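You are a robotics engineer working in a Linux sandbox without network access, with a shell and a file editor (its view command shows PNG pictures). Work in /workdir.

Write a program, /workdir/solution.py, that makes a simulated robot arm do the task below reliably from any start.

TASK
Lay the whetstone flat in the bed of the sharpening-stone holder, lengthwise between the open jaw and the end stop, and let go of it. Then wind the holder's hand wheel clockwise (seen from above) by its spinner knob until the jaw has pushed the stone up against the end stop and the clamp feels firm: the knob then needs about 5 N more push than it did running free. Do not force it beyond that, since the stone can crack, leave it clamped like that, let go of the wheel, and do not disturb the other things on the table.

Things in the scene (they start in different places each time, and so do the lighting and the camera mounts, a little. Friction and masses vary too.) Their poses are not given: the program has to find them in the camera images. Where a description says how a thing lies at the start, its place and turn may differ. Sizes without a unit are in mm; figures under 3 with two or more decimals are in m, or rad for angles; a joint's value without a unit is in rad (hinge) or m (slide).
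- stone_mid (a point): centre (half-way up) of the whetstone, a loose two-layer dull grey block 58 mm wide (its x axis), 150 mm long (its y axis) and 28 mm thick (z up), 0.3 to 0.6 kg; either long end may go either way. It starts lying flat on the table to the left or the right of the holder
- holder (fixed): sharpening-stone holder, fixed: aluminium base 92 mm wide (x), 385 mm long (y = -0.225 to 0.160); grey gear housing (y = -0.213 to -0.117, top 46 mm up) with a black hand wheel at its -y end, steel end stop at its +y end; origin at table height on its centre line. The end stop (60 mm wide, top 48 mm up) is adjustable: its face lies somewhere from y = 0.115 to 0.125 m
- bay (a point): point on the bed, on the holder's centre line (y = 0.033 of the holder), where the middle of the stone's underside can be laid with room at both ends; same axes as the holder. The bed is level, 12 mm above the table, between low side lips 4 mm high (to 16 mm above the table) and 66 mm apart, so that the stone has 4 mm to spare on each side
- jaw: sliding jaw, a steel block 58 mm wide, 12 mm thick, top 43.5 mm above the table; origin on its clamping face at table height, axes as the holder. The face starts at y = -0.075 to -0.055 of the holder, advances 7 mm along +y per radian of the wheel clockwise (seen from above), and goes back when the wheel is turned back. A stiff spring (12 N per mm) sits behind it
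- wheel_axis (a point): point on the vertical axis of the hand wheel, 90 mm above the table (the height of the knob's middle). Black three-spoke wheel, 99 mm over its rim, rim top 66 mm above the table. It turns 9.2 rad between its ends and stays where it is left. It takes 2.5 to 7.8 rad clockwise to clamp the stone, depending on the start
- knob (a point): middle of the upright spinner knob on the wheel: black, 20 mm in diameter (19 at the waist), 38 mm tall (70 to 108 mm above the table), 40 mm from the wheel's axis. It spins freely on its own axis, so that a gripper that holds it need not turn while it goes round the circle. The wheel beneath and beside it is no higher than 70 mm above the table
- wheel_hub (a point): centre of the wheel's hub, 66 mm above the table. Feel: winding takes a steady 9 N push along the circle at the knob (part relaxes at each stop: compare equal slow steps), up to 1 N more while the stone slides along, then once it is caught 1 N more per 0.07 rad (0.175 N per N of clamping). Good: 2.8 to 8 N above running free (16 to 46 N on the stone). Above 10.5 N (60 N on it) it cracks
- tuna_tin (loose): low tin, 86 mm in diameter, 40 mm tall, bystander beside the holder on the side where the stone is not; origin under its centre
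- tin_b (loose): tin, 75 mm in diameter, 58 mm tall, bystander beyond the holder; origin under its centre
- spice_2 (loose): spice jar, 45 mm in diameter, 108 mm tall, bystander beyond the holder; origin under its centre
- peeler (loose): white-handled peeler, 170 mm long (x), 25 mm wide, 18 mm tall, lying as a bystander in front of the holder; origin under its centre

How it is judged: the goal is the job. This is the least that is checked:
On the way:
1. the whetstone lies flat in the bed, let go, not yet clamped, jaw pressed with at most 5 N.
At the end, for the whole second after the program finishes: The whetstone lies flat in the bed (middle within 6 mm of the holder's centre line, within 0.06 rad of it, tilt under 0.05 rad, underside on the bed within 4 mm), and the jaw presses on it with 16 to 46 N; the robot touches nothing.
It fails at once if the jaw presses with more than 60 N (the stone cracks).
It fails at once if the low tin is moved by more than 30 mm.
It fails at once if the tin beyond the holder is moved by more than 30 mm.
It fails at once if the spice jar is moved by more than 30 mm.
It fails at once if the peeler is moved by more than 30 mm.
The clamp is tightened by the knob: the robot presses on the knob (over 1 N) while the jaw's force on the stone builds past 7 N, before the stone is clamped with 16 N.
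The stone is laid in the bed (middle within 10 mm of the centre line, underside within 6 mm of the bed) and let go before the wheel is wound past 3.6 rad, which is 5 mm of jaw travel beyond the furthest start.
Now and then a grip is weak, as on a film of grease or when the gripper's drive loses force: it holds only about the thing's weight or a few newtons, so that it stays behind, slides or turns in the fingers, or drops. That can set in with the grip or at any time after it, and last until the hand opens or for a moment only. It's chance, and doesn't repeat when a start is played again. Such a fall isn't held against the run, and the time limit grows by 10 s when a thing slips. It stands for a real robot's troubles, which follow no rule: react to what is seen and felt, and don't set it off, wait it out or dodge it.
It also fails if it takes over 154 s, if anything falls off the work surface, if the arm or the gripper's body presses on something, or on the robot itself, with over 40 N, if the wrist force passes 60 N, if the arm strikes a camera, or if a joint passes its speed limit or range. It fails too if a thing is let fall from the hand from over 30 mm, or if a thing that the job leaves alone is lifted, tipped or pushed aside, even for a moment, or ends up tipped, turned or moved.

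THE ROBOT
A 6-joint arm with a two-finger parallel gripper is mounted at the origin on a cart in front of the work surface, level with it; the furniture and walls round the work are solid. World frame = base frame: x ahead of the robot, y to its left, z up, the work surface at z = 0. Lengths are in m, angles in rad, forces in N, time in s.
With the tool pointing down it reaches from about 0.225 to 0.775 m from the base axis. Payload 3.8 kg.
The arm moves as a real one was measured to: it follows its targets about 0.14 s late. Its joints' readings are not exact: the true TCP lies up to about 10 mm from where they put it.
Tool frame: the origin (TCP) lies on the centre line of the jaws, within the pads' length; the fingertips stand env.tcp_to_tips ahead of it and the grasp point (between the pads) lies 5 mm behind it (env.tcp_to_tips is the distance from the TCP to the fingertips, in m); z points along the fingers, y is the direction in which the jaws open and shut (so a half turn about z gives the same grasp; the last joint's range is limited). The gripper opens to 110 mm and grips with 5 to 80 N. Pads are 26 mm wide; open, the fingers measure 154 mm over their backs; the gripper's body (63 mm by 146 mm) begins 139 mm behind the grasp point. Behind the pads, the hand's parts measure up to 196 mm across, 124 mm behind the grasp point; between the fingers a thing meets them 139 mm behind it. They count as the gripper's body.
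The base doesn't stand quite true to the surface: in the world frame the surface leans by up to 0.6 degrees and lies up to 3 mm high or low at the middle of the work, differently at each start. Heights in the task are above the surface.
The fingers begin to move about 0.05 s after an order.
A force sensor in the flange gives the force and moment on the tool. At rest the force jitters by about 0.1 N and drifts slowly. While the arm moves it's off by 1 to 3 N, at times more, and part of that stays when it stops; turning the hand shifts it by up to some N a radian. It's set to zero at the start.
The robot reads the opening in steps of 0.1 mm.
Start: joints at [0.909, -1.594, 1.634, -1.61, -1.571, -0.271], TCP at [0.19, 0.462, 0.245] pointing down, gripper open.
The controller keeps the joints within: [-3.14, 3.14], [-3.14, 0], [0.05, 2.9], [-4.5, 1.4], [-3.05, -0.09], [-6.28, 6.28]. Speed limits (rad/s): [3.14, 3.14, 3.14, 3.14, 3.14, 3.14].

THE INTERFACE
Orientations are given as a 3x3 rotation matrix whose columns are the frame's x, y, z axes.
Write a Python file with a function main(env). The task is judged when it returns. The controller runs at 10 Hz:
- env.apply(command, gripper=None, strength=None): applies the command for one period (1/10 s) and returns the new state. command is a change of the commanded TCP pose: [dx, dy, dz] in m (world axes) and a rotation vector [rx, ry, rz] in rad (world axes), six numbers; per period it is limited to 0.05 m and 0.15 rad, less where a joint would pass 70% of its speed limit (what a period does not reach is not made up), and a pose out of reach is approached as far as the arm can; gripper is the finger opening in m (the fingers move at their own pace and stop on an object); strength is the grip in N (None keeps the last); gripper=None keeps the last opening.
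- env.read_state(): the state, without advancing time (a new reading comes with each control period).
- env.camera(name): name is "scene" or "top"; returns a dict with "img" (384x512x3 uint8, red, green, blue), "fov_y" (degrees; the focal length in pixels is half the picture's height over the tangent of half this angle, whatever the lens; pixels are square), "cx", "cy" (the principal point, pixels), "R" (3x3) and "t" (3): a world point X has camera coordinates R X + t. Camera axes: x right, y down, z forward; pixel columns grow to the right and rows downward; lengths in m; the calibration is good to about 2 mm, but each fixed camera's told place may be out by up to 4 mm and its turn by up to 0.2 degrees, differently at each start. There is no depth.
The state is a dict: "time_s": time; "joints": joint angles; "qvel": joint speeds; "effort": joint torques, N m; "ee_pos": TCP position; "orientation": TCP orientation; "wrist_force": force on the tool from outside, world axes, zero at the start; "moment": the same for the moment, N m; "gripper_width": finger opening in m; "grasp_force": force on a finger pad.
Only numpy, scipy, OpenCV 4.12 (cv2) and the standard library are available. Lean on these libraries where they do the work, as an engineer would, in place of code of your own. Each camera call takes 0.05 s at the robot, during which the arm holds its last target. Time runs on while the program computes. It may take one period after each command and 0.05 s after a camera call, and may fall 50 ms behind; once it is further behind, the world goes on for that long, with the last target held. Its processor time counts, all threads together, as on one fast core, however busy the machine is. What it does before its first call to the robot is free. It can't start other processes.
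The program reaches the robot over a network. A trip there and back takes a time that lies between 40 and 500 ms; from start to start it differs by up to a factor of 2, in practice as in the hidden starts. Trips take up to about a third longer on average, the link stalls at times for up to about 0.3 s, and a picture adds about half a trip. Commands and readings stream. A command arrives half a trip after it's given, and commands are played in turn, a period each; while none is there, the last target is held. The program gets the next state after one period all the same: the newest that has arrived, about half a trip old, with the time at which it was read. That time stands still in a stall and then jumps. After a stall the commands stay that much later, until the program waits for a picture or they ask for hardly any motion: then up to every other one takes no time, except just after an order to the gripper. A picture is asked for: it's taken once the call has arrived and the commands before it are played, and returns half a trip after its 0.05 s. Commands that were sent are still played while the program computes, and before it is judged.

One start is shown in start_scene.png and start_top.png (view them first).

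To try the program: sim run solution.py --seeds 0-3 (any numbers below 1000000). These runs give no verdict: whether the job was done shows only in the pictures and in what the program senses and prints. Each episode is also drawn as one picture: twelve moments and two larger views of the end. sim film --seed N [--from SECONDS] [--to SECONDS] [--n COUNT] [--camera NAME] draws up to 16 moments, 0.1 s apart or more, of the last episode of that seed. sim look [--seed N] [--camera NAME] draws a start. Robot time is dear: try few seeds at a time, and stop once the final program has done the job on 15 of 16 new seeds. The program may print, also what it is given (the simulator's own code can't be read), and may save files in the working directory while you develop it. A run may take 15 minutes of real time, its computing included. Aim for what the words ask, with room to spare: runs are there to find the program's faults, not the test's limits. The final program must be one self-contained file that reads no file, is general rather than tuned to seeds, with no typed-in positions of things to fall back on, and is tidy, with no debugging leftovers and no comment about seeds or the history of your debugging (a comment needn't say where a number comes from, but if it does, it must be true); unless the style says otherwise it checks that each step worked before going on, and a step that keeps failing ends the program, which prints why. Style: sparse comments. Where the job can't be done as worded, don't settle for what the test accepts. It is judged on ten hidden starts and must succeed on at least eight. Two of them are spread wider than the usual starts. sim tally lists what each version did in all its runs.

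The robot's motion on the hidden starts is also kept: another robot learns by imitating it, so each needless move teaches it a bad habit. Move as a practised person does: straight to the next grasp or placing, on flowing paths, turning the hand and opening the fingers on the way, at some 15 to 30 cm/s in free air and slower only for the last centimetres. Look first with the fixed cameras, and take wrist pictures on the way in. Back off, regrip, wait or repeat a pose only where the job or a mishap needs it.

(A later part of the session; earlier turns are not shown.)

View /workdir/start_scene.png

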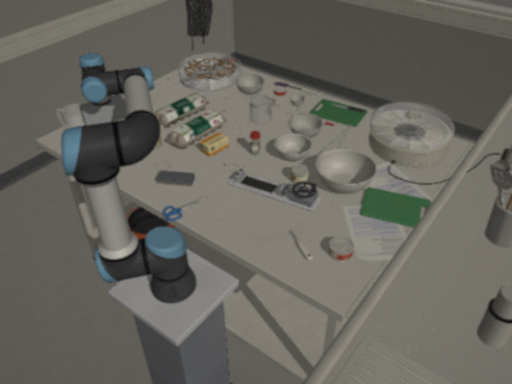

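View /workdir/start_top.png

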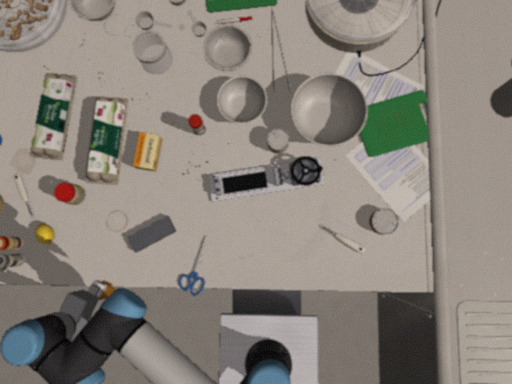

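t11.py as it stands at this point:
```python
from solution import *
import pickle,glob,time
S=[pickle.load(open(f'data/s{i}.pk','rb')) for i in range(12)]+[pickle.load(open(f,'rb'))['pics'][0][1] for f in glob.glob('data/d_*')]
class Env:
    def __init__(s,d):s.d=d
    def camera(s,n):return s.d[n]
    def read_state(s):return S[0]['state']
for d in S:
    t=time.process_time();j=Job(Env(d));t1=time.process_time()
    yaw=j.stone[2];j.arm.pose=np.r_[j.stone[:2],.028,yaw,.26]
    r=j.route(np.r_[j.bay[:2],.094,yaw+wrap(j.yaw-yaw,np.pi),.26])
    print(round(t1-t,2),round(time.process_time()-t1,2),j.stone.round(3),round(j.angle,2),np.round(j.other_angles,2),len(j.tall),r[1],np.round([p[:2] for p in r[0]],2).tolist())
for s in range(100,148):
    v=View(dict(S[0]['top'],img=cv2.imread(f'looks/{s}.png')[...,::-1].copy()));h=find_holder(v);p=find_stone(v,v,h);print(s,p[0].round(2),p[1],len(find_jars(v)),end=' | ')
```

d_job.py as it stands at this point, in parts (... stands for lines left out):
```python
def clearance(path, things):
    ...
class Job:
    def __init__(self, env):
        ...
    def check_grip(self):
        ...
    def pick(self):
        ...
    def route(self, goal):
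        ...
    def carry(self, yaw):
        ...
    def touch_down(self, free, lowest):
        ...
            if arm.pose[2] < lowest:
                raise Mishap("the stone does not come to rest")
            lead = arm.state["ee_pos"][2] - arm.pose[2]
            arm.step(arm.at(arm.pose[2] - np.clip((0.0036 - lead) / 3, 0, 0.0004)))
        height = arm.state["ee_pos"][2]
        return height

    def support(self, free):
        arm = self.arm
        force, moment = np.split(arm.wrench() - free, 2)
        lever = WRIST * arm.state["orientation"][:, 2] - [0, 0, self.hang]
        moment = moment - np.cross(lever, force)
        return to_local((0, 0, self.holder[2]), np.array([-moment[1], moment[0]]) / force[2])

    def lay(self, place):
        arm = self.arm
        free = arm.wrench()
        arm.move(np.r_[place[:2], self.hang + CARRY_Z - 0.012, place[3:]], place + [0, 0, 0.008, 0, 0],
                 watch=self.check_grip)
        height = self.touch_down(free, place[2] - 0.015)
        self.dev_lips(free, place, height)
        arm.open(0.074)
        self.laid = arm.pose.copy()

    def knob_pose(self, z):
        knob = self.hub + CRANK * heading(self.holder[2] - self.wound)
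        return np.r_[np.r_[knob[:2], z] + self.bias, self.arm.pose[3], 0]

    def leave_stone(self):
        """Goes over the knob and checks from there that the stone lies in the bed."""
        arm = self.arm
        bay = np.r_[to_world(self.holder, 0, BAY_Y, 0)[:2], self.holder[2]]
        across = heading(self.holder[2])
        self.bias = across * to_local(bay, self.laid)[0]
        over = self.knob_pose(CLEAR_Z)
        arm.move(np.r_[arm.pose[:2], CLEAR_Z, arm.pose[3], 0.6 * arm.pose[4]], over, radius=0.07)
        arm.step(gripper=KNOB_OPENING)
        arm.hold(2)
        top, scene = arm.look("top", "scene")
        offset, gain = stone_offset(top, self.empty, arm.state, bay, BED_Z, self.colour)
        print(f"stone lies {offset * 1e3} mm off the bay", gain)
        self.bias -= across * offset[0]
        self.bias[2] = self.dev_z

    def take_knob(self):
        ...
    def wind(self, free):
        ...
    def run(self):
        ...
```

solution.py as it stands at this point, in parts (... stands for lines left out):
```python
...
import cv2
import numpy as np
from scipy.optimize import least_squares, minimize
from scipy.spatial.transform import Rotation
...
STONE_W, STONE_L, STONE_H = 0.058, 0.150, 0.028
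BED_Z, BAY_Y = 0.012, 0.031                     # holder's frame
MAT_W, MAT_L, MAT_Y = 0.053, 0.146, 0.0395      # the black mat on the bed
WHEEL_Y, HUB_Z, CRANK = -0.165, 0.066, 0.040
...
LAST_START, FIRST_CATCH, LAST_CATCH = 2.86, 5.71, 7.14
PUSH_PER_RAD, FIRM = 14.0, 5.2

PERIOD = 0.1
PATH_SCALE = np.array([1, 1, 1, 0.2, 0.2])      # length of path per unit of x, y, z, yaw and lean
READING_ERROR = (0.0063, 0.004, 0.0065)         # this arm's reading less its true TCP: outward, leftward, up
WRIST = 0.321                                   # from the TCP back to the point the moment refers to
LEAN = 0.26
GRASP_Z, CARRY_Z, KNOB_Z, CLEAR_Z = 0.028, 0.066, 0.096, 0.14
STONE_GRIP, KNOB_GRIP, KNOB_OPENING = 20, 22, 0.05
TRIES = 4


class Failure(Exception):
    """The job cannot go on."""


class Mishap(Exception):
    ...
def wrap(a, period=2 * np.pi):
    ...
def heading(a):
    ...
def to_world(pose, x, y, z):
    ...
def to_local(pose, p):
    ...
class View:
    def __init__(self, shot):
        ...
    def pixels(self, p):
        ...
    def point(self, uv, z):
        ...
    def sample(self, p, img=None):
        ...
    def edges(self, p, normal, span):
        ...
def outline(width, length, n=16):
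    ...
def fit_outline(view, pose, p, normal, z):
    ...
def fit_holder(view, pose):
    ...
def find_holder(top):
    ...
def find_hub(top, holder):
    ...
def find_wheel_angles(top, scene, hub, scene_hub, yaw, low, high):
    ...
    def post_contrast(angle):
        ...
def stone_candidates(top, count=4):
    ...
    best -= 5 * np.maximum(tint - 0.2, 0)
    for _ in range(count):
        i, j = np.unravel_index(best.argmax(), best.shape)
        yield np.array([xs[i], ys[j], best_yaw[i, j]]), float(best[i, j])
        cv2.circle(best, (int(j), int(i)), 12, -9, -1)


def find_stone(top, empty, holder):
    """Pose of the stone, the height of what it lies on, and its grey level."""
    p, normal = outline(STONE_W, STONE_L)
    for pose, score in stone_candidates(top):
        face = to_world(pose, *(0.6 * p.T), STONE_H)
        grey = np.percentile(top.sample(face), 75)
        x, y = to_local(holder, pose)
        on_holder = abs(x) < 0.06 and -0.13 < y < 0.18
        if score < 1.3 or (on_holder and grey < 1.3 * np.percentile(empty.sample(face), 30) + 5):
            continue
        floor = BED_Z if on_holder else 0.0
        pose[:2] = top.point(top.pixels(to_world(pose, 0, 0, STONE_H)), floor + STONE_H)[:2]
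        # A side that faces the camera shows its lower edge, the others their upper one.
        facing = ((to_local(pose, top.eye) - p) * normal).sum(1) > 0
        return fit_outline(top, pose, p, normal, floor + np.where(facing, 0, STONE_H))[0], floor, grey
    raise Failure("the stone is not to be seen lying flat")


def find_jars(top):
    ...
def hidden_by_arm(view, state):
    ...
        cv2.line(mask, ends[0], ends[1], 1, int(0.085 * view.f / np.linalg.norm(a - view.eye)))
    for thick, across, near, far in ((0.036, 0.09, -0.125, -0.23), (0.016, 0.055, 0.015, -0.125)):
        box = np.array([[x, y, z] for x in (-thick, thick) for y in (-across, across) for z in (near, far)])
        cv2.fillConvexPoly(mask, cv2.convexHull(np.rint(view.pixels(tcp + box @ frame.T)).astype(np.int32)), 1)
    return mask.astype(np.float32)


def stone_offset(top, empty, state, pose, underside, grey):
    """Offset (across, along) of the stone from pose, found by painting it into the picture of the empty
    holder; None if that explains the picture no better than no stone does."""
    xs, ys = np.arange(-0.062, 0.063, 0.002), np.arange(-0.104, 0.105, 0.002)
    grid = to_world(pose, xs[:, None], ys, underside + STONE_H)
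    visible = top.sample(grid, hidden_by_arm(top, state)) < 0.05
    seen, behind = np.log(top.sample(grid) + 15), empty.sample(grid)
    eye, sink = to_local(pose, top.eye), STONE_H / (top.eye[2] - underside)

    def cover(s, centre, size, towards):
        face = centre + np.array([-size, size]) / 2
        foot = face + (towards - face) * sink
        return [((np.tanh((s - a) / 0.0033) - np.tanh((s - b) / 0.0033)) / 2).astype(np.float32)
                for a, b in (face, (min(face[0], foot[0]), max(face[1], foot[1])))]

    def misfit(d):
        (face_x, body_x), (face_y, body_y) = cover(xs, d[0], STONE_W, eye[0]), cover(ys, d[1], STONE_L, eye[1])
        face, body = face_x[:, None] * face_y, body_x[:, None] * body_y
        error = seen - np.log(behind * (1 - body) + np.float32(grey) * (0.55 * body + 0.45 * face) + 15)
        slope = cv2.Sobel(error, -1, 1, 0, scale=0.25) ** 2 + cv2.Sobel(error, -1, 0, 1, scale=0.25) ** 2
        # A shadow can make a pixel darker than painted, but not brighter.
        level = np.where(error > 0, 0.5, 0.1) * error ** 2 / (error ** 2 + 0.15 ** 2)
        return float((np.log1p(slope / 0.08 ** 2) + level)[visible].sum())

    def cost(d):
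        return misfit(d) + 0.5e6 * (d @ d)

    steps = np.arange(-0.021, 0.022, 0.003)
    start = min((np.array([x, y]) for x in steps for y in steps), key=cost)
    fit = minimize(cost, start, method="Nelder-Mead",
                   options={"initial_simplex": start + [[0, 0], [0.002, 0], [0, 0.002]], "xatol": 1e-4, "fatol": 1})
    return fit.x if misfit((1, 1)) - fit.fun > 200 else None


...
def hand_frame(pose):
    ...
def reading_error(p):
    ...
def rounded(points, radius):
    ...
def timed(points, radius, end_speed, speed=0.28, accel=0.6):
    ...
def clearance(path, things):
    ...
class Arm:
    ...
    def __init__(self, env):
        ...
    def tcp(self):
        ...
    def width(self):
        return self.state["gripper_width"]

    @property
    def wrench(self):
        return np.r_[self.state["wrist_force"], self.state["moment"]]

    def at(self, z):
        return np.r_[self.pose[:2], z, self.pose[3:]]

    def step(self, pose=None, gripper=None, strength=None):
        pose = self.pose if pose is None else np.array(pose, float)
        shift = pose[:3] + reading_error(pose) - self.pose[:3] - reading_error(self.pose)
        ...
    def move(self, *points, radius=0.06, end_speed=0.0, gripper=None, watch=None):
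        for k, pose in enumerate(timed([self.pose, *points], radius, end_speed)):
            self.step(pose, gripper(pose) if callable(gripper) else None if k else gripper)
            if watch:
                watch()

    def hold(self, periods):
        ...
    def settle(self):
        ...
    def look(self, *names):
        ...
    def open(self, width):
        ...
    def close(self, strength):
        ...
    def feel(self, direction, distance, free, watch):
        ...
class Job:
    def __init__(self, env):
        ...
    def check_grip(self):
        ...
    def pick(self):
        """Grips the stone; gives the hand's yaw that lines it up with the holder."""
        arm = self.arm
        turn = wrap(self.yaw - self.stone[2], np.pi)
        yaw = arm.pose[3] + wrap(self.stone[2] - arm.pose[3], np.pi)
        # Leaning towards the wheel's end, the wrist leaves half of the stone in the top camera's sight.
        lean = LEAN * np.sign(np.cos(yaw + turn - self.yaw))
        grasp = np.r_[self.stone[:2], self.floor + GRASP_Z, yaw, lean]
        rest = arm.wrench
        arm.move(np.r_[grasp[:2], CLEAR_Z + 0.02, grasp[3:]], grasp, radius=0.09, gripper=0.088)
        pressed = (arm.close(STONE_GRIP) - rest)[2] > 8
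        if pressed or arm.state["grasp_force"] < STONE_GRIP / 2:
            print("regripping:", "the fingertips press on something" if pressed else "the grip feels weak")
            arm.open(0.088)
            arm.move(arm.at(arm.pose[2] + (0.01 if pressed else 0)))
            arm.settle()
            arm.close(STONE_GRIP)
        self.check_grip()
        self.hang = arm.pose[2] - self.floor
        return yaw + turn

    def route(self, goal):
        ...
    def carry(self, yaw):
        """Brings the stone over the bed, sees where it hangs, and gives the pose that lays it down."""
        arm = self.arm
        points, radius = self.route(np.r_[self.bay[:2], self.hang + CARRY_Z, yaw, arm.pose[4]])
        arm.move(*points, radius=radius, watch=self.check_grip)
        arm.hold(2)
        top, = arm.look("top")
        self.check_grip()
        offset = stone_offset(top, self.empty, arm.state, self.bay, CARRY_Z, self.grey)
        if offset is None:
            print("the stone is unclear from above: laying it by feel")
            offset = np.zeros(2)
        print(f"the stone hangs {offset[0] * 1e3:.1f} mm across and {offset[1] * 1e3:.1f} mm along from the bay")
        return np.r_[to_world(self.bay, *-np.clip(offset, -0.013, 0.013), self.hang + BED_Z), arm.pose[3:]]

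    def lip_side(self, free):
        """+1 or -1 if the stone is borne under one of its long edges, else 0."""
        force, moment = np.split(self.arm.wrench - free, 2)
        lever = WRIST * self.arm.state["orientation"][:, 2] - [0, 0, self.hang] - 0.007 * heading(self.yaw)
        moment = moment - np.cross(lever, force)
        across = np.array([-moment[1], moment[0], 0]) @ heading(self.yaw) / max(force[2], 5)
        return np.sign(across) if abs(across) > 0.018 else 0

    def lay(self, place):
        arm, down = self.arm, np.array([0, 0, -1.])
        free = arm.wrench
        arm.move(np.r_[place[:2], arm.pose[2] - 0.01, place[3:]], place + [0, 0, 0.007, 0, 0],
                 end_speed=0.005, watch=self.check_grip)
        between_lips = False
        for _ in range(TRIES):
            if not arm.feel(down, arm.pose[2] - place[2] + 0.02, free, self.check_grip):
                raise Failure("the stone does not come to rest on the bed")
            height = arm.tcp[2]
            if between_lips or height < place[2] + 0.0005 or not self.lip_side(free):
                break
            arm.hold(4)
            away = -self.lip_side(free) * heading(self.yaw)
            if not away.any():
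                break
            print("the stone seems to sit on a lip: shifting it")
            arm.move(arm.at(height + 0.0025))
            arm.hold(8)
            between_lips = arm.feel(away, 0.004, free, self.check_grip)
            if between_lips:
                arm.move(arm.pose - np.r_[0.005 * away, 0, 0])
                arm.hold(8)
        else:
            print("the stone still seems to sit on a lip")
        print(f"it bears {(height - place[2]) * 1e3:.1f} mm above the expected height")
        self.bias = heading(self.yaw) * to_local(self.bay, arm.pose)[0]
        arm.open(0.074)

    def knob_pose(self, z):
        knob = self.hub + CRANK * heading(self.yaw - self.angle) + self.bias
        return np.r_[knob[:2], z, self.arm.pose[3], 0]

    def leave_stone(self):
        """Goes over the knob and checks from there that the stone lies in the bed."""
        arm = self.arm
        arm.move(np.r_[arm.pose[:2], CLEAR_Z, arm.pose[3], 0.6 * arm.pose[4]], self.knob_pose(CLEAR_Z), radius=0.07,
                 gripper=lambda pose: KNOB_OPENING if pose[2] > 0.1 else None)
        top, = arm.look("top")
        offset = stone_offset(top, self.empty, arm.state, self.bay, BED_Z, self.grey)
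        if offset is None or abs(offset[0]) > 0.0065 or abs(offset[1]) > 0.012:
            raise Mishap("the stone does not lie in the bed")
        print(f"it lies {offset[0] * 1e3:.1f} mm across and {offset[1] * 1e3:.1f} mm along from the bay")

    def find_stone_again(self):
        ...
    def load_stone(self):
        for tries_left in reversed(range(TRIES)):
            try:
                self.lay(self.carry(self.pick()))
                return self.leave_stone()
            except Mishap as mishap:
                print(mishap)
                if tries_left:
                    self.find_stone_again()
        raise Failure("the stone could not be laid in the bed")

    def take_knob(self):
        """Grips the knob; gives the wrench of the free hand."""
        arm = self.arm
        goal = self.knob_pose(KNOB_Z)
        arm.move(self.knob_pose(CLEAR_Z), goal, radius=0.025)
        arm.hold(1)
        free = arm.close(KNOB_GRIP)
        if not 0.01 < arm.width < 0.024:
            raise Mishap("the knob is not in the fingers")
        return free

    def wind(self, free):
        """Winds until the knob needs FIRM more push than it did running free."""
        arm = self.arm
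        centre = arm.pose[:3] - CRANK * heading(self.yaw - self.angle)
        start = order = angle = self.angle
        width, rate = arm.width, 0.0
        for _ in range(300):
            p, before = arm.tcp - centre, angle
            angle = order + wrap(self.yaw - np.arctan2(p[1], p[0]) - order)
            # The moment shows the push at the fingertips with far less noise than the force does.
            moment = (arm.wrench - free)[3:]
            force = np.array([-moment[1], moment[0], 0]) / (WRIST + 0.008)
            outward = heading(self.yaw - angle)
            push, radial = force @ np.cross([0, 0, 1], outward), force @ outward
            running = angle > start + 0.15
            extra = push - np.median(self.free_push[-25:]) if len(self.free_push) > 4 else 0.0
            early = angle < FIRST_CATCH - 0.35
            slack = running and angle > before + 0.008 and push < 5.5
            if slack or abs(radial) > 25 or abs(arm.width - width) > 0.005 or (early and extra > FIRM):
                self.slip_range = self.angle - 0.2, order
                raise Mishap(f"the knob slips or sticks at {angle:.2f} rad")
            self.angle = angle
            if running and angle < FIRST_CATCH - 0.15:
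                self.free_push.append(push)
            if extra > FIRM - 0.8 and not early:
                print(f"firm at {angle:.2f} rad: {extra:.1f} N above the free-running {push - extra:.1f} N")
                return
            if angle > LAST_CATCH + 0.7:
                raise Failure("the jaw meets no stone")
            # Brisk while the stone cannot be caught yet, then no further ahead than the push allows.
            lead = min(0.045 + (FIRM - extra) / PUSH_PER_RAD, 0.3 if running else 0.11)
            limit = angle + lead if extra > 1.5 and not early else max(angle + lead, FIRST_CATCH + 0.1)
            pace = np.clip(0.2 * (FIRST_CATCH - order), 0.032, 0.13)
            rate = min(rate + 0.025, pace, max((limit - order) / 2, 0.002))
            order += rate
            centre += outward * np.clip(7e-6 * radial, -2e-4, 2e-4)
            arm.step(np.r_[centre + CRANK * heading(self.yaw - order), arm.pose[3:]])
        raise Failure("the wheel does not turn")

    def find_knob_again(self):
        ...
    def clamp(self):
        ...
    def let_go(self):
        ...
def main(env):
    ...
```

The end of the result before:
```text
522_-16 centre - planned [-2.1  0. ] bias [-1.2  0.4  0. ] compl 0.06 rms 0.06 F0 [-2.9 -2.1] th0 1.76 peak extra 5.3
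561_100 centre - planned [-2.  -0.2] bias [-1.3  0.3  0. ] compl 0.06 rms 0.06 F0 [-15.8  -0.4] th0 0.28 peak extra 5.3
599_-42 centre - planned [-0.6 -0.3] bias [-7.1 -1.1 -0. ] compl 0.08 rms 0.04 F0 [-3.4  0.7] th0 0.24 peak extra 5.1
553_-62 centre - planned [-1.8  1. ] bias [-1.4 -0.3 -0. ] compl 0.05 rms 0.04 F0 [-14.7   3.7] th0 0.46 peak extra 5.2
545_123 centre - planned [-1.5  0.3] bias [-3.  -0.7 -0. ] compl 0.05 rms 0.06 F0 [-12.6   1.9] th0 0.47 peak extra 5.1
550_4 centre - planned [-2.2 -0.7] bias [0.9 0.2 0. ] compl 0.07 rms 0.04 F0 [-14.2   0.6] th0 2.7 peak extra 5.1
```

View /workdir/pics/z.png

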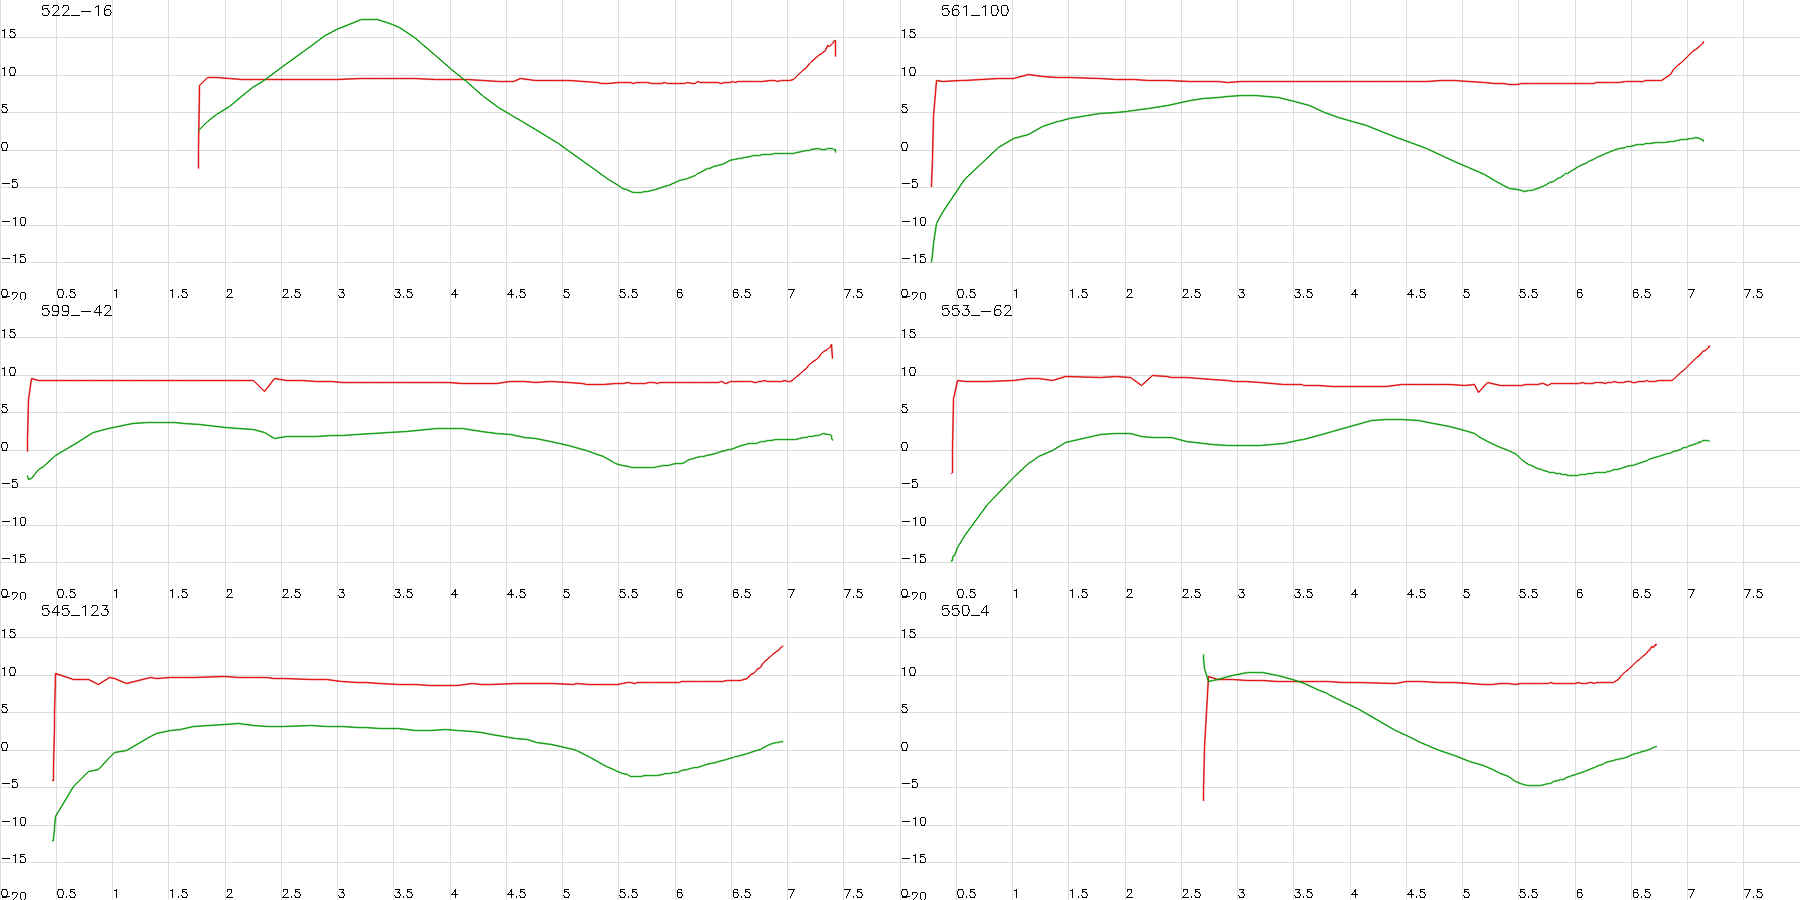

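```bash
cd /workdir; python3 - <<'E'
s=open('solution.py').read()
def rep(a,b):
    global s
    assert s.count(a)==1,a
    s=s.replace(a,b)
rep('''        """Grips the knob; gives the wrench of the free hand."""''','''        """Centres on the knob with a light grip, then grips it; gives the wrench of the free hand."""''')
rep('''        free = arm.close(KNOB_GRIP)
        if not 0.01 < arm.width < 0.024:
            raise Mishap("the knob is not in the fingers")
        return free
''','''        free = arm.close(5)
        if not 0.01 < arm.width < 0.04:
            raise Mishap("the knob is not in the fingers")
        jaws = heading(arm.pose[3])
        side = arm.tip_force(free) @ jaws
        shift = side / ARM_STIFFNESS + (np.sign(side) * max(arm.width - KNOB_WIDTH, 0) / 2 if abs(side) > 5 else 0)
        self.bias += shift * jaws
        arm.move(self.knob_pose(KNOB_Z))
        arm.step(strength=KNOB_GRIP)
        return free
''')
rep('''            # The moment shows the push at the fingertips with far less noise than the force does.
            moment = (arm.wrench - free)[3:]
            force = np.array([-moment[1], moment[0], 0]) / (WRIST + 0.008)
            outward = heading(self.yaw - angle)
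''','''            force, outward = arm.tip_force(free), heading(self.yaw - angle)
''')
rep('''    def at(self, z):''','''    def tip_force(self, free):
        """Level force on the pads of the upright hand, from the moment, which is far less noisy than the force."""
        moment = (self.wrench - free)[3:]
        return np.array([-moment[1], moment[0], 0]) / (WRIST + 0.008)

    def at(self, z):''')
rep("        width, rate = arm.width, 0.0\n","        rate = 0.0\n")
rep('''            slack = running and angle > before + 0.008 and push < 5.5
            if slack or abs(radial) > 25 or abs(arm.width - width) > 0.005 or (early and extra > FIRM):
''','''            slack = running and angle > before + 0.008 and push < 5.5
            strained = running and (abs(radial) > 25 or (early and extra > FIRM))
            if slack or strained or arm.width < 0.01:
''')
rep("            centre += outward * np.clip(7e-6 * radial, -2e-4, 2e-4)\n","            if running:\n                centre += outward * 0.06 * radial / ARM_STIFFNESS\n")
rep("            if extra > FIRM - 0.8 and not early:","            if extra > FIRM - 0.8 and not early and order > start + 0.04:")
rep("STONE_GRIP, KNOB_GRIP, KNOB_OPENING = 20, 22, 0.05\n","STONE_GRIP, KNOB_GRIP = 20, 22\nKNOB_OPENING, KNOB_WIDTH = 0.05, 0.0175         # the soft pads read the knob narrower than it is\nKNOB_TRIM = -0.0017                             # across the holder, from the leaning hand's bias to the upright one's\n")
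rep("LEAN = 0.26\n","ARM_STIFFNESS = 8000\nLEAN = 0.26\n")
rep("heading(self.yaw) * to_local(self.bay, arm.pose)[0]","heading(self.yaw) * (to_local(self.bay, arm.pose)[0] + KNOB_TRIM)")
rep("abs(across) > 0.018","abs(across - 0.003) > 0.018")
open('solution.py','w').write(s)
E
cat > inj.py <<'E'

_carry=Job.carry
def carry(self,yaw):
    p=_carry(self,yaw);sg=1 if self.holder[0]>.56 else -1;print('inject',sg*7)
    return p+np.r_[sg*.007*heading(self.yaw),0,0]
Job.carry=carry
_s2=Arm.step;N=[0];DONE=set()
def step2(self,pose=None,gripper=None,strength=None):
    if TAG[0]=='wind':
        j=L['job']
        if j.angle>3.0 and 1 not in DONE: DONE.add(1);gripper=.03;print('inject slip')
        if len(j.free_push)>4 and j.angle>5.7 and 2 not in DONE and np.linalg.norm(self.state['moment'][:2])/.329>11.3: DONE.add(2);gripper=.03;print('inject slip in ramp')
    _s2(self,pose,gripper,strength)
Arm.step=step2
E
cat solution.py logtail.py inj.py > ex.py; sim run ex.py --seeds 3,8,10,11
```

```text
seed 3: ran (52.08 s, 0.23 s of it while the program computed)
  peaks (forces smoothed over 0.04 s; joint_speed as a share of its limit): {'wrist_N': 25.15, 'joint_speed': 0.33}
  printed:
    the stone hangs 1.8 mm across and 1.4 mm along from the bay
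    inject 7
    it bears 5.2 mm above the expected height
    the stone does not lie in the bed
    the stone hangs 2.0 mm across and 0.5 mm along from the bay
    inject 7
    it bears 0.1 mm above the expected height
    it lies 6.5 mm across and -0.3 mm along from the bay
    inject slip
    inject slip in ramp
    the knob slips or sticks at 5.86 rad
    firm at 6.72 rad: 4.5 N above the free-running 9.4 N
    done: the stone is clamped
    /workdir/data/r_578_-64.pk
seed 8: ran (50.24 s, 0.2 s of it while the program computed)
  peaks (forces smoothed over 0.04 s; joint_speed as a share of its limit): {'wrist_N': 24.82, 'joint_speed': 0.41}
  printed:
    the stone hangs -0.4 mm across and 0.5 mm along from the bay
    inject -7
    the stone seems to sit on a lip: shifting it
    it bears 0.4 mm above the expected height
    it lies -2.9 mm across and 1.8 mm along from the bay
    inject slip
    the knob slips or sticks at 3.99 rad
    inject slip in ramp
    the knob slips or sticks at 6.64 rad
    firm at 6.61 rad: 4.5 N above the free-running 9.2 N
    done: the stone is clamped
    /workdir/data/r_539_147.pk
seed 10: ran (62.11 s, 0.52 s of it while the program computed)
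  peaks (forces smoothed over 0.04 s; joint_speed as a share of its limit): {'wrist_N': 17.75, 'joint_speed': 0.3}
  printed:
    the stone hangs -0.9 mm across and 4.6 mm along from the bay
    inject 7
    it bears 1.4 mm above the expected height
    the stone does not lie in the bed
    the stone hangs -0.4 mm across and -1.4 mm along from the bay
    inject 7
    it bears 0.5 mm above the expected height
    the stone does not lie in the bed
    the stone hangs -0.6 mm across and -1.2 mm along from the bay
    inject 7
    it bears 0.9 mm above the expected height
    the stone does not lie in the bed
    the stone hangs -0.6 mm across and -0.4 mm along from the bay
    inject 7
    it bears 1.0 mm above the expected height
    the stone does not lie in the bed
    stopped: the stone could not be laid in the bed
    /workdir/data/r_659_70.pk
seed 11: ran (41.33 s, 0.3 s of it while the program computed)
  peaks (forces smoothed over 0.04 s; joint_speed as a share of its limit): {'wrist_N': 23.89, 'joint_speed': 0.28}
  printed:
    the stone hangs -5.9 mm across and 7.5 mm along from the bay
    inject -7
    the stone seems to sit on a lip: shifting it
    it bears 0.0 mm above the expected height
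    it lies -3.9 mm across and -0.1 mm along from the bay
    inject slip
    the knob slips or sticks at 3.83 rad
    inject slip in ramp
    firm at 7.37 rad: 4.5 N above the free-running 9.1 N
    done: the stone is clamped
    /workdir/data/r_483_-81.pk
seed 3 drawn, picture: /workdir/pics/film_30_3.png
seed 8 drawn, picture: /workdir/pics/film_30_8.png
seed 10 drawn, picture: /workdir/pics/film_30_10.png
seed 11 drawn, picture: /workdir/pics/film_30_11.png
4 run
```

```bash
cd /workdir; cat > t14.py <<'E'
from solution import *
import pickle,itertools
np.set_printoptions(suppress=True,linewidth=220,precision=1)
for n in '578_-64 659_70 539_147 483_-81'.split():
    L=pickle.load(open(f'data/r_{n}.pk','rb'));J=L['job'];h=J['holder']
    G=[(k,list(g)) for k,g in itertools.groupby(L['log'],lambda l:l[2])]
    for i,(k,R) in enumerate(G):
      if k=='lay':
        free=np.r_[R[0][1]['wrist_force'],R[0][1]['moment']];o=[]
        for l in R+G[i+1][1][:6]:
            f,m=np.split(np.r_[l[1]['wrist_force'],l[1]['moment']]-free,2);m=m-np.cross(WRIST*l[1]['orientation'][:,2]-[0,0,J['hang']]-.007*heading(h[2]),f)
            if f[2]>7:o.append([f[2],f[0],*to_local((0,0,h[2]),np.array([-m[1],m[0]]))/max(f[2],5)*1e3])
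        print(n);print(np.array(o).T.round().astype(int))
      if k=='wind' and n=='578_-64' and i<len(G)-3:
        for l in R[8:45]:
            p=l[1]['ee_pos']-reading_error(l[0])-J['hub']-J['bias'];a=np.arctan2(p[1],p[0]);m=l[1]['moment'];F=np.array([-m[1],m[0],0])/.329
            print(round(l[1]['time_s'],2),round((h[2]-a)%6.283,2),np.array([F@heading(a+1.571),F@heading(a),l[1]['gripper_width']*1e3,l[1]['grasp_force']]))
E
python3 t14.py
```

```text
578_-64
[[  7   9  10  12  17  18  20  22  22]
 [ -1  -2  -2  -2  -4  -4  -5  -6  -5]
 [ 14  17  12  20  23  19  20  23  19]
 [-17  -4  -3 -10  -3  -2   0  -3  -1]]
578_-64
[[ 8 11 14 17 22 26 27 28 10]
 [-2 -3 -3 -4 -6 -6 -7 -7 -1]
 [23 17  2  3  9  0  4  7  1]
 [ 3  2  4 11 10 10  9  8 15]]
33.4 2.02 [ 9.5 -1.4 16.4 21.9]
33.5 2.1 [ 9.6 -0.7 16.4 21.9]
33.58 2.17 [ 9.8  0.  16.4 21.9]
33.65 2.26 [ 9.7  0.6 16.4 21.9]
33.75 2.38 [ 9.6  1.1 16.4 21.9]
33.82 2.46 [ 9.5  1.6 16.4 21.9]
33.92 2.6 [ 9.6  2.4 16.4 21.9]
34.09 2.82 [ 9.5  4.1 16.4 21.9]
34.16 2.91 [ 9.5  4.9 16.4 21.9]
34.25 3.03 [ 9.5  6.1 16.4 21.9]
34.38 3.19 [ 9.4  7.8 16.4 21.9]
34.48 3.32 [ 9.5  9.2 16.4 21.9]
34.58 3.46 [ 9.5 10.6 16.4 21.9]
34.68 3.6 [ 9.5 11.8 16.4 21.9]
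34.73 3.67 [ 9.5 12.  16.4 21.9]
34.75 3.69 [ 9.5 12.2 16.4 21.9]
34.85 3.83 [ 9.5 12.6 16.4 21.9]
35.08 4.14 [11.2  6.5 29.4  6.5]
35.17 4.25 [10.5  5.9 30.1  6. ]
35.27 4.39 [10.2  4.  30.1  5.5]
35.4 4.55 [ 9.8  2.1 30.1  5. ]
35.5 4.68 [ 9.5  0.8 30.1  4.8]
35.54 4.74 [ 9.4  0.3 30.1  4.7]
35.64 4.87 [ 9.2 -0.9 30.1  4.6]
35.8 5.07 [ 8.9 -2.7 30.1  4.6]
35.9 5.19 [ 8.5 -3.8 30.1  4.7]
36.0 5.29 [ 8.3 -4.8 30.1  4.8]
36.11 5.37 [ 8.1 -5.6 30.1  4.9]
36.21 5.44 [ 8.  -6.4 30.1  5. ]
36.29 5.48 [ 7.8 -6.8 30.1  5.1]
36.39 5.52 [ 7.6 -7.3 30.1  5.2]
36.5 5.56 [ 7.6 -7.8 30.1  5.4]
36.6 5.59 [ 7.4 -8.1 30.2  5.4]
36.69 5.62 [ 7.3 -8.5 30.2  5.5]
36.79 5.66 [ 7.1 -8.8 30.2  5.6]
36.89 5.69 [ 7.  -9.2 30.2  5.7]
36.95 5.71 [ 6.9 -9.4 30.2  5.8]
659_70
[[ 8 11 13 15 15 19 19 19]
 [-2 -2 -3 -3 -3 -4 -5 -5]
 [14 23 30 20 20 22 29 26]
 [11  1  6  5  5  9  3  8]]
659_70
[[  9  11  14  15  17  19  20]
 [ -3  -3  -4  -4  -5  -6  -6]
 [ 36  17  18  20  30  27  28]
 [-15 -20 -13  -3  -7 -10  -4]]
659_70
[[10 12 14 16 18 21]
 [-3 -3 -4 -5 -5 -6]
 [19 23 29 26 29 21]
 [-7  2 -3  1  1  4]]
659_70
[[  9  13  14  15  17  20]
 [ -2  -3  -4  -4  -5  -6]
 [ 19  19  25  23  24  24]
 [-22  -4  -3  -6   3  -1]]
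539_147
[[  8  10  12  14  18  21  23  22  23  23  23  21   7  12  16  22  25  28  28]
 [ -1  -2  -2  -2  -3  -4  -4  -3  -4  -4  -4  -3   0  -2  -4  -5  -5  -6  -7]
 [-33 -30 -27 -30 -35 -26 -30 -31 -28 -28 -30 -27  32  22  18  11   6   7  10]
 [ 11   2   8   3  -3   1   8   3   3   6   3   4  21  -1   3  -2   4   1   1]]
483_-81
[[  7  10  12  15  22  21  22  23  23  23  16   7   8  11  13  15  17  18  21]
 [ -2  -2  -3  -3  -5  -4  -4  -5  -5  -5  -3   0  -2  -3  -3  -4  -4  -4  -5]
 [-24 -30 -25 -26 -26 -26 -27 -26 -28 -24 -27 -37  42  41  31  29  23  27  23]
 [-27   1   6  -3   0   5   8   2   6   5   6   6  -4   2   2  -8   4  -5   5]]
```

```bash
cd /workdir; cat > t15.py <<'E'
import pickle,numpy as np
src=open('solution.py').read()
np.set_printoptions(suppress=True,linewidth=220,precision=1)
def mk(*reps):
    s=src
    for a,b in reps:
        assert a in s,a
        s=s.replace(a,b)
    g={};exec(s,g);return g
g0=mk();C=[]
tr={'632_111':-4.6,'620_44':-7.85,'599_-35':-6.3,'483_-59':-7.8,'484_54':-7.9}
tr2={'522_-16':1.2+.4,'561_100':1.3+.3,'599_-42':7.2-1.1,'553_-62':1.4+.1,'545_123':3-.2,'550_4':-.9+.5}
for pre,T in (('d',tr),('r',tr2)):
  for n,t in T.items():
    L=pickle.load(open(f'data/{pre}_{n}.pk','rb'));J=L['job'];h=J['holder'];bay=np.r_[g0['to_world'](h,0,.03,0)[:2],h[2]];V=g0['View']
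    ps=[[p for p in L['pics'] if p[0]==k][-1] for k in('carry','leave_stone')]
    C.append((V(L['pics'][0][1]['top']),[(V(p[1]['top']),p[2]) for p in ps],bay,J.get('grey',J.get('colour')),t))
def ev(name,g):
    o=np.array([[g['stone_offset'](v,e,s,bay,z,c)[0]*1e3-tt for (v,s),z,tt in zip(ps,(.067,.012),(t,0))] for e,ps,bay,c,t in C]).T
    print(name,o.std(1));print(o)
ev('base',g0)
for sh in (.25,.4,.75): ev('side%g'%sh,mk(('0.55 * body + 0.45 * face',f'{sh} * body + {1-sh} * face')))
for w in (.0024,.004): ev('blur%g'%w,mk(('0.0033',str(w))))
for w in (.04,.16): ev('sl%g'%w,mk(('slope / 0.08',f'slope / {w}')))
ev('lev',mk(('error > 0, 0.5, 0.1','error > 0, 1.5, 0.5')))
ev('lin',mk(('np.log(top.sample(grid) + 15), empty','np.log(top.sample(grid) + 50), empty'),('face) + 15)','face) + 50)'),('slope / 0.08','slope / 0.05'),('0.15 ** 2','0.1 ** 2')))
L=pickle.load(open('data/r_539_147.pk','rb'))
print([round(np.hypot(*l[1]['moment'][:2])/.329,1).item() for l in L['log'][-45:]])
E
python3 t15.py
```

```text
base [0.6 1.8]
[[ 0.5  0.7  1.1  0.5  1.2 -0.5 -0.4  0.9 -0.2  0.1 -0.7]
 [-0.2  0.7  1.4  3.6  1.1  1.   0.8 -2.2 -3.4  0.7  1.2]]
side0.25 [0.7 1.8]
[[-0.2  0.1  0.1  0.8  1.4 -0.8 -0.8 -0.1 -0.4 -0.5 -0.6]
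 [-0.5 -0.1  1.8  3.7  0.9  0.9  0.5 -2.  -3.2  0.6  1.2]]
side0.4 [0.6 1.7]
[[ 0.1  0.4  0.4  0.7  1.3 -0.6 -0.6  0.4 -0.3 -0.2 -0.6]
 [-0.3  0.2  1.3  3.6  1.   1.   0.6 -2.2 -3.2  0.7  1.2]]
side0.75 [0.8 1.9]
[[ 1.3  1.4  1.6  0.4  1.1 -0.2  0.1  1.6 -0.2  0.5 -0.8]
 [-0.1  1.6  1.5  3.8  1.2  1.   1.  -2.3 -3.5  0.8  1.3]]
blur0.0024 [0.7 1.9]
[[ 0.6  0.7  1.7  0.6  1.3 -0.4 -0.3  0.9  0.1 -0.2 -0.6]
 [-0.1  1.8  2.   4.   1.   1.   0.5 -1.9 -3.5  0.6  1.2]]
blur0.004 [0.6 1.6]
[[ 0.4  0.7  1.   0.7  1.1 -0.4 -0.3  0.8 -0.4  0.4 -0.8]
 [-0.3  0.7  1.4  3.5  1.   1.2  1.  -2.3 -2.4  0.8  1.3]]
sl0.04 [0.5 1.4]
[[ 0.5  0.8  0.9  0.3  1.2 -0.4 -0.4  0.9  0.2  0.2 -0.4]
 [-0.2  0.5  1.4  3.7  1.4  0.9  0.7 -2.1 -0.6  0.7  1.3]]
sl0.16 [0.9 1.8]
[[ 0.4  0.7  1.2  1.   1.3 -0.6 -0.4  0.7 -1.   0.1 -1.7]
 [-0.2  0.9  1.4  3.7  0.1  1.1  0.8 -2.2 -3.4  0.8  1.1]]
lev [0.8 1.8]
[[ 0.3  0.5  1.   0.9  1.  -0.7 -0.6  0.6 -0.8  0.3 -1.2]
 [-0.3  0.5  1.6  3.6  1.   0.7  0.6 -2.3 -3.3  0.7  1. ]]
lin [0.6 1.8]
[[ 0.4  0.9  1.2  0.5  1.2 -0.5 -0.4  0.8 -0.1  0.1 -0.6]
 [-0.2  0.9  1.5  3.8  1.2  0.9  0.8 -2.2 -3.4  0.6  1.3]]
[0.6, 0.2, 0.2, 0.3, 0.4, 0.2, 0.1, 0.1, 0.2, 0.2, 0.2, 14.0, 8.4, 8.3, 8.2, 8.3, 8.2, 5.5, 1.9, 2.4, 3.6, 4.8, 8.8, 13.8, 13.5, 13.6, 13.7, 13.8, 13.8, 13.9, 13.8, 13.9, 0.7, 0.7, 0.2, 0.1, 0.2, 0.2, 0.2, 0.2, 0.2, 0.2, 0.2, 0.2, 0.2]
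```

```bash
cd /workdir; python3 - <<'E'
s=open('solution.py').read()
def rep(a,b):
    global s
    assert s.count(a)==1,a
    s=s.replace(a,b)
rep('0.55 * body + 0.45 * face','(body + face) / 2')
rep('np.float32(grey) * ((body + face) / 2)','np.float32(grey) * (body + face) / 2')
rep('slope / 0.08','slope / 0.05')
rep('''        for k, pose in enumerate(timed([self.pose, *points], radius, end_speed)):
            self.step(pose, gripper(pose) if callable(gripper) else None if k else gripper)
''','''        for pose in timed([self.pose, *points], radius, end_speed):
            self.step(pose, gripper)
            gripper = None
''')
rep(''', radius=0.07,
                 gripper=lambda pose: KNOB_OPENING if pose[2] > 0.1 else None)''',', radius=0.07)')
rep("goal, radius=0.025)","goal, radius=0.025, gripper=KNOB_OPENING)")
rep("abs(offset[0]) > 0.0065","abs(offset[0]) > 0.005")
a=s.index('    def lip_side');b=s.index('    def lay(')
s=s[:a]+'''    def support(self, free):
        """How far across from its middle the held stone is borne."""
        force, moment = np.split(self.arm.wrench - free, 2)
        moment -= np.cross(WRIST * self.arm.state["orientation"][:, 2] - [0, 0, self.hang], force)
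        return np.array([-moment[1], moment[0], 0]) @ heading(self.yaw) / max(force[2], 5)

    def lip_side(self, free):
        """+1 or -1 if the pressed stone sits on the far or the near lip, else 0."""
        arm, felt = self.arm, []
        for _ in range(3):
            arm.step()
            felt.append(self.support(free))
        if np.mean(felt) < -0.02:
            return -1
        if np.mean(felt) < 0.01:
            return 0
        # Pressing can roll the stone onto its far edge in the bed too, so the camera decides.
        top, = arm.look("top")
        offset = stone_offset(top, self.empty, arm.state, self.bay, BED_Z, self.grey)
        return int(offset is None or offset[0] > 0.0025)

'''+s[b:]
rep('''            if between_lips or height < place[2] + 0.0005 or not self.lip_side(free):
                break
            arm.hold(4)
            away = -self.lip_side(free) * heading(self.yaw)
            if not away.any():
                break
''','''            side = 0 if between_lips or height < place[2] - 0.001 else self.lip_side(free)
            if not side:
                break
            away = -side * heading(self.yaw)
''')
rep('''            slack = running and angle > before + 0.008 and push < 5.5
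            strained = running and (abs(radial) > 25 or (early and extra > FIRM))
            if slack or strained or arm.width < 0.01:
''','''            slack = slack + (angle > before + 0.008) if running and push < 5.5 else 0
            loose = not 0.01 < arm.width < 0.022 or arm.state["grasp_force"] < KNOB_GRIP / 3
            strained = abs(radial) > 25 or (early and extra > FIRM)
            if running and (slack > 1 or loose or strained):
''')
rep("        rate = 0.0\n","        rate, slack = 0.0, 0\n")
rep("            if running and angle < FIRST_CATCH - 0.15:","            if running and not slack and angle < FIRST_CATCH - 0.15:")
rep('''        grasp = np.r_[self.stone[:2], self.floor + GRASP_Z, yaw, lean]
''','''        over_base = any(on_holder(self.holder, to_world(self.stone, x, 0, 0)) for x in (-0.05, 0.05))
        grasp = np.r_[self.stone[:2], max(self.floor + GRASP_Z, 0.037 * over_base), yaw, lean]
''')
rep('''        x, y = to_local(holder, pose)
        on_holder = abs(x) < 0.06 and -0.13 < y < 0.18
        if score < 1.3 or (on_holder and grey < 1.3 * np.percentile(empty.sample(face), 30) + 5):
            continue
        floor = BED_Z if on_holder else 0.0
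''','''        floor = BED_Z if on_holder(holder, pose) else 0.0
        is_mat = floor and grey < 1.3 * np.percentile(empty.sample(face), 30) + 5
        if score < 1.3 or is_mat:
            continue
''')
rep('''def find_stone(top''','''def on_holder(holder, p):
    x, y = to_local(holder, p)
    return abs(x) < 0.055 and -0.225 < y < 0.17


def find_stone(top''')
open('solution.py','w').write(s)
E
python3 t11.py | cut -c1-70 | head -18 | tail -8
sed -i 's/^def carry(self,yaw):/def carry(self,yaw):\n    if 0 in DONE: return _carry(self,yaw)\n    DONE.add(0)/' inj.py
cat solution.py logtail.py inj.py > ex.py; sim run ex.py --seeds 3,10
```

```text
0.44 0.0 [0.419 0.372 2.344] 1.91 [] 3 [0.04] [[0.42, 0.37], [0.67, 0.
0.46 0.0 [0.501 0.296 2.545] 0.36 [2.45] 3 [0.04] [[0.5, 0.3], [0.49, 
0.42 0.0 [0.441 0.345 1.364] 1.43 [] 3 [0.04] [[0.44, 0.35], [0.64, 0.
0.36 0.0 [0.413 0.348 1.733] 1.06 [] 3 [0.04] [[0.41, 0.35], [0.48, -0
0.32 0.01 [ 0.442 -0.315  3.072] 1.3 [] 4 [0.04, 0.1] [[0.44, -0.32], 
0.32 0.01 [ 0.451 -0.244  0.709] 1.23 [] 3 [0.04, 0.1] [[0.45, -0.24],
0.34 0.02 [ 0.618 -0.302  2.817] 0.39 [2.49] 3 [0.04, 0.1, 0.1] [[0.62
0.32 0.02 [ 0.471 -0.478  1.737] 1.86 [] 3 [0.04, 0.1, 0.1] [[0.47, -0
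seed 3: ran (61.03 s, 0.27 s of it while the program computed)
  peaks (forces smoothed over 0.04 s; joint_speed as a share of its limit): {'wrist_N': 25.67, 'joint_speed': 0.33}
  printed:
    the stone hangs 0.8 mm across and 1.3 mm along from the bay
    inject 7
    it bears 5.1 mm above the expected height
    the stone does not lie in the bed
    the stone hangs 1.8 mm across and -0.1 mm along from the bay
    the stone seems to sit on a lip: shifting it
    it bears 1.6 mm above the expected height
    it lies 3.1 mm across and 0.1 mm along from the bay
    inject slip
    the knob slips or sticks at 4.13 rad
    inject slip in ramp
    the knob slips or sticks at 6.74 rad
    firm at 6.69 rad: 4.5 N above the free-running 9.1 N
    done: the stone is clamped
    /workdir/data/r_578_-64.pk
seed 10: ran (66.43 s, 0.24 s of it while the program computed)
  peaks (forces smoothed over 0.04 s; joint_speed as a share of its limit): {'wrist_N': 24.83, 'joint_speed': 0.3}
  printed:
    the stone hangs -1.1 mm across and 4.8 mm along from the bay
    inject 7
    it bears 1.4 mm above the expected height
    the stone does not lie in the bed
    the stone hangs -0.5 mm across and -1.7 mm along from the bay
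    the stone seems to sit on a lip: shifting it
    the stone seems to sit on a lip: shifting it
    the stone seems to sit on a lip: shifting it
    the stone seems to sit on a lip: shifting it
    the stone still seems to sit on a lip
    it bears 0.2 mm above the expected height
    it lies 0.3 mm across and 1.0 mm along from the bay
    inject slip
    the knob slips or sticks at 3.97 rad
    inject slip in ramp
    firm at 6.28 rad: 4.6 N above the free-running 9.0 N
    done: the stone is clamped
    /workdir/data/r_659_70.pk
seed 3 drawn, picture: /workdir/pics/film_32_3.png
seed 10 drawn, picture: /workdir/pics/film_32_10.png
2 run
```

```bash
cd /workdir; cat > t14.py <<'E'
from solution import *
import pickle,itertools
np.set_printoptions(suppress=True,linewidth=250,precision=1)
for n in '578_-64 659_70'.split():
    L=pickle.load(open(f'data/r_{n}.pk','rb'));J=L['job'];h=J['holder'];e=View(L['pics'][0][1]['top'])
    for p in L['pics']:
        if p[0] in('lay','leave_stone'):
            o=stone_offset(View(p[1]['top']),e,p[2],J['bay'],BED_Z,J['grey']);print(p[0],round(p[2]['time_s'],1),o if o is None else o*1e3)
    G=[(k,list(g)) for k,g in itertools.groupby(L['log'],lambda l:l[2])]
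    for i,(k,R) in enumerate(G):
      if k=='lay':
        free=np.r_[R[0][1]['wrist_force'],R[0][1]['moment']];o=[]
        for l in R+G[i+1][1][:6]:
            f,m=np.split(np.r_[l[1]['wrist_force'],l[1]['moment']]-free,2);m=m-np.cross(WRIST*l[1]['orientation'][:,2]-[0,0,J['hang']],f)
            p=l[1]['ee_pos']-reading_error(l[0])
            if f[2]>7 or abs(f[0])>4:o.append([l[1]['time_s'],to_local(J['bay'],p)[0]*1e3,p[2]*1e3,f[2],f[0],to_local((0,0,h[2]),np.array([-m[1],m[0]]))[0]/max(f[2],5)*1e3])
        print(n);print(np.array(o).T.round().astype(int))
E
python3 t14.py
```

```text
leave_stone 15.9 [ 7.5 -0.1]
leave_stone 34.7 [3.1 0.1]
578_-64
[[13 13 13 13 13 13 13 13 13 13]
 [ 6  6  6  6  7  7  7  7  7  7]
 [45 45 45 45 45 44 44 44 44 44]
 [ 8 11 14 14 16 17 21 22 22 22]
 [-2 -2 -3 -3 -4 -4 -6 -5 -5 -5]
 [ 8  8  6  9  9  8 18 12 13 11]]
578_-64
[[ 27  27  27  28  28  28  28  28  28  28  28  28  31  31  32  32  32  32  32  32  32  32]
 [ -2  -2  -2  -2  -2  -2  -1  -1  -1  -1  -1  -2   2   2   2   2   2   2   2   2   2   2]
 [ 41  41  41  41  41  40  40  40  40  40  40  41  42  42  41  41  41  41  41  41  41  41]
 [ 11  13  15  16  18  19  21  21  21  21  20  12   8  13  18  19  21  24  27  28  28  28]
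 [ -2  -2  -3  -3  -3  -3  -4  -4  -4  -4  -4  -2  -3  -4  -5  -6  -7  -8  -9  -9  -9 -10]
 [-29 -32 -35 -36 -30 -35 -33 -34 -30 -33 -33 -33   2 -10  -6  -2  -6  -6  -4  -4  -5  -1]]
leave_stone 14.2 [ 7.8 -0.5]
lay 36.6 [8.7 1.7]
lay 41.5 [5.  1.7]
leave_stone 46.8 [0.3 1. ]
659_70
[[11 11 11 11 11 11 11 12 12 12]
 [ 8  8  9  9  9  9  9  9  9  9]
 [42 41 41 41 41 41 41 41 41 41]
 [ 8 11 13 15 15 19 19 19 19 20]
 [-2 -2 -3 -3 -3 -4 -5 -5 -4 -4]
 [ 8 16 23 14 14 15 22 19 14 11]]
659_70
[[ 27  27  27  27  27  27  27  27  28  28  28  31  32  32  32  32  32  32  32  32  32  36  36  36  36  37  37  37  37  37  37  37  40  40  40  41  41  42  42  42  42  42  42]
 [  1   1   1   1   1   1   1   1   1   1   1   4   4   4   4   5   5   5   5   5   4   9   9   9   9   9   9   9   9   9   9   9   5   5   5   5   5   5   5   5   5   5   5]
 [ 40  40  40  40  39  39  39  39  39  39  39  40  39  39  39  39  39  39  38  38  39  41  40  40  40  40  40  40  40  40  40  40  40  40  40  40  40  40  40  39  39  40  40]
 [  7   9  11  12  15  17  18  20  20  20  15  10  15  18  22  23  23  22  23  22  10  10  13  16  18  22  21  22  22  22  22   7   8  10  12  14  16  21  21  21  21  21  18]
 [ -2  -2  -3  -3  -3  -3  -4  -4  -4  -4  -2  -5  -7  -8  -9 -10 -10 -10 -10 -10  -4  -3  -4  -5  -5  -6  -7  -7  -7  -7  -7   1  -2  -2  -3  -4  -4  -6  -6  -6  -6  -6  -4]
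 [-23 -27 -27 -35 -37 -35 -32 -34 -30 -34 -37 -26 -26 -28 -28 -27 -30 -26 -26 -23 -37  18  24  20  20  19  25  23  25  20  22   3   1  11  16  22  16  23  23  23  23  22  21]]
```

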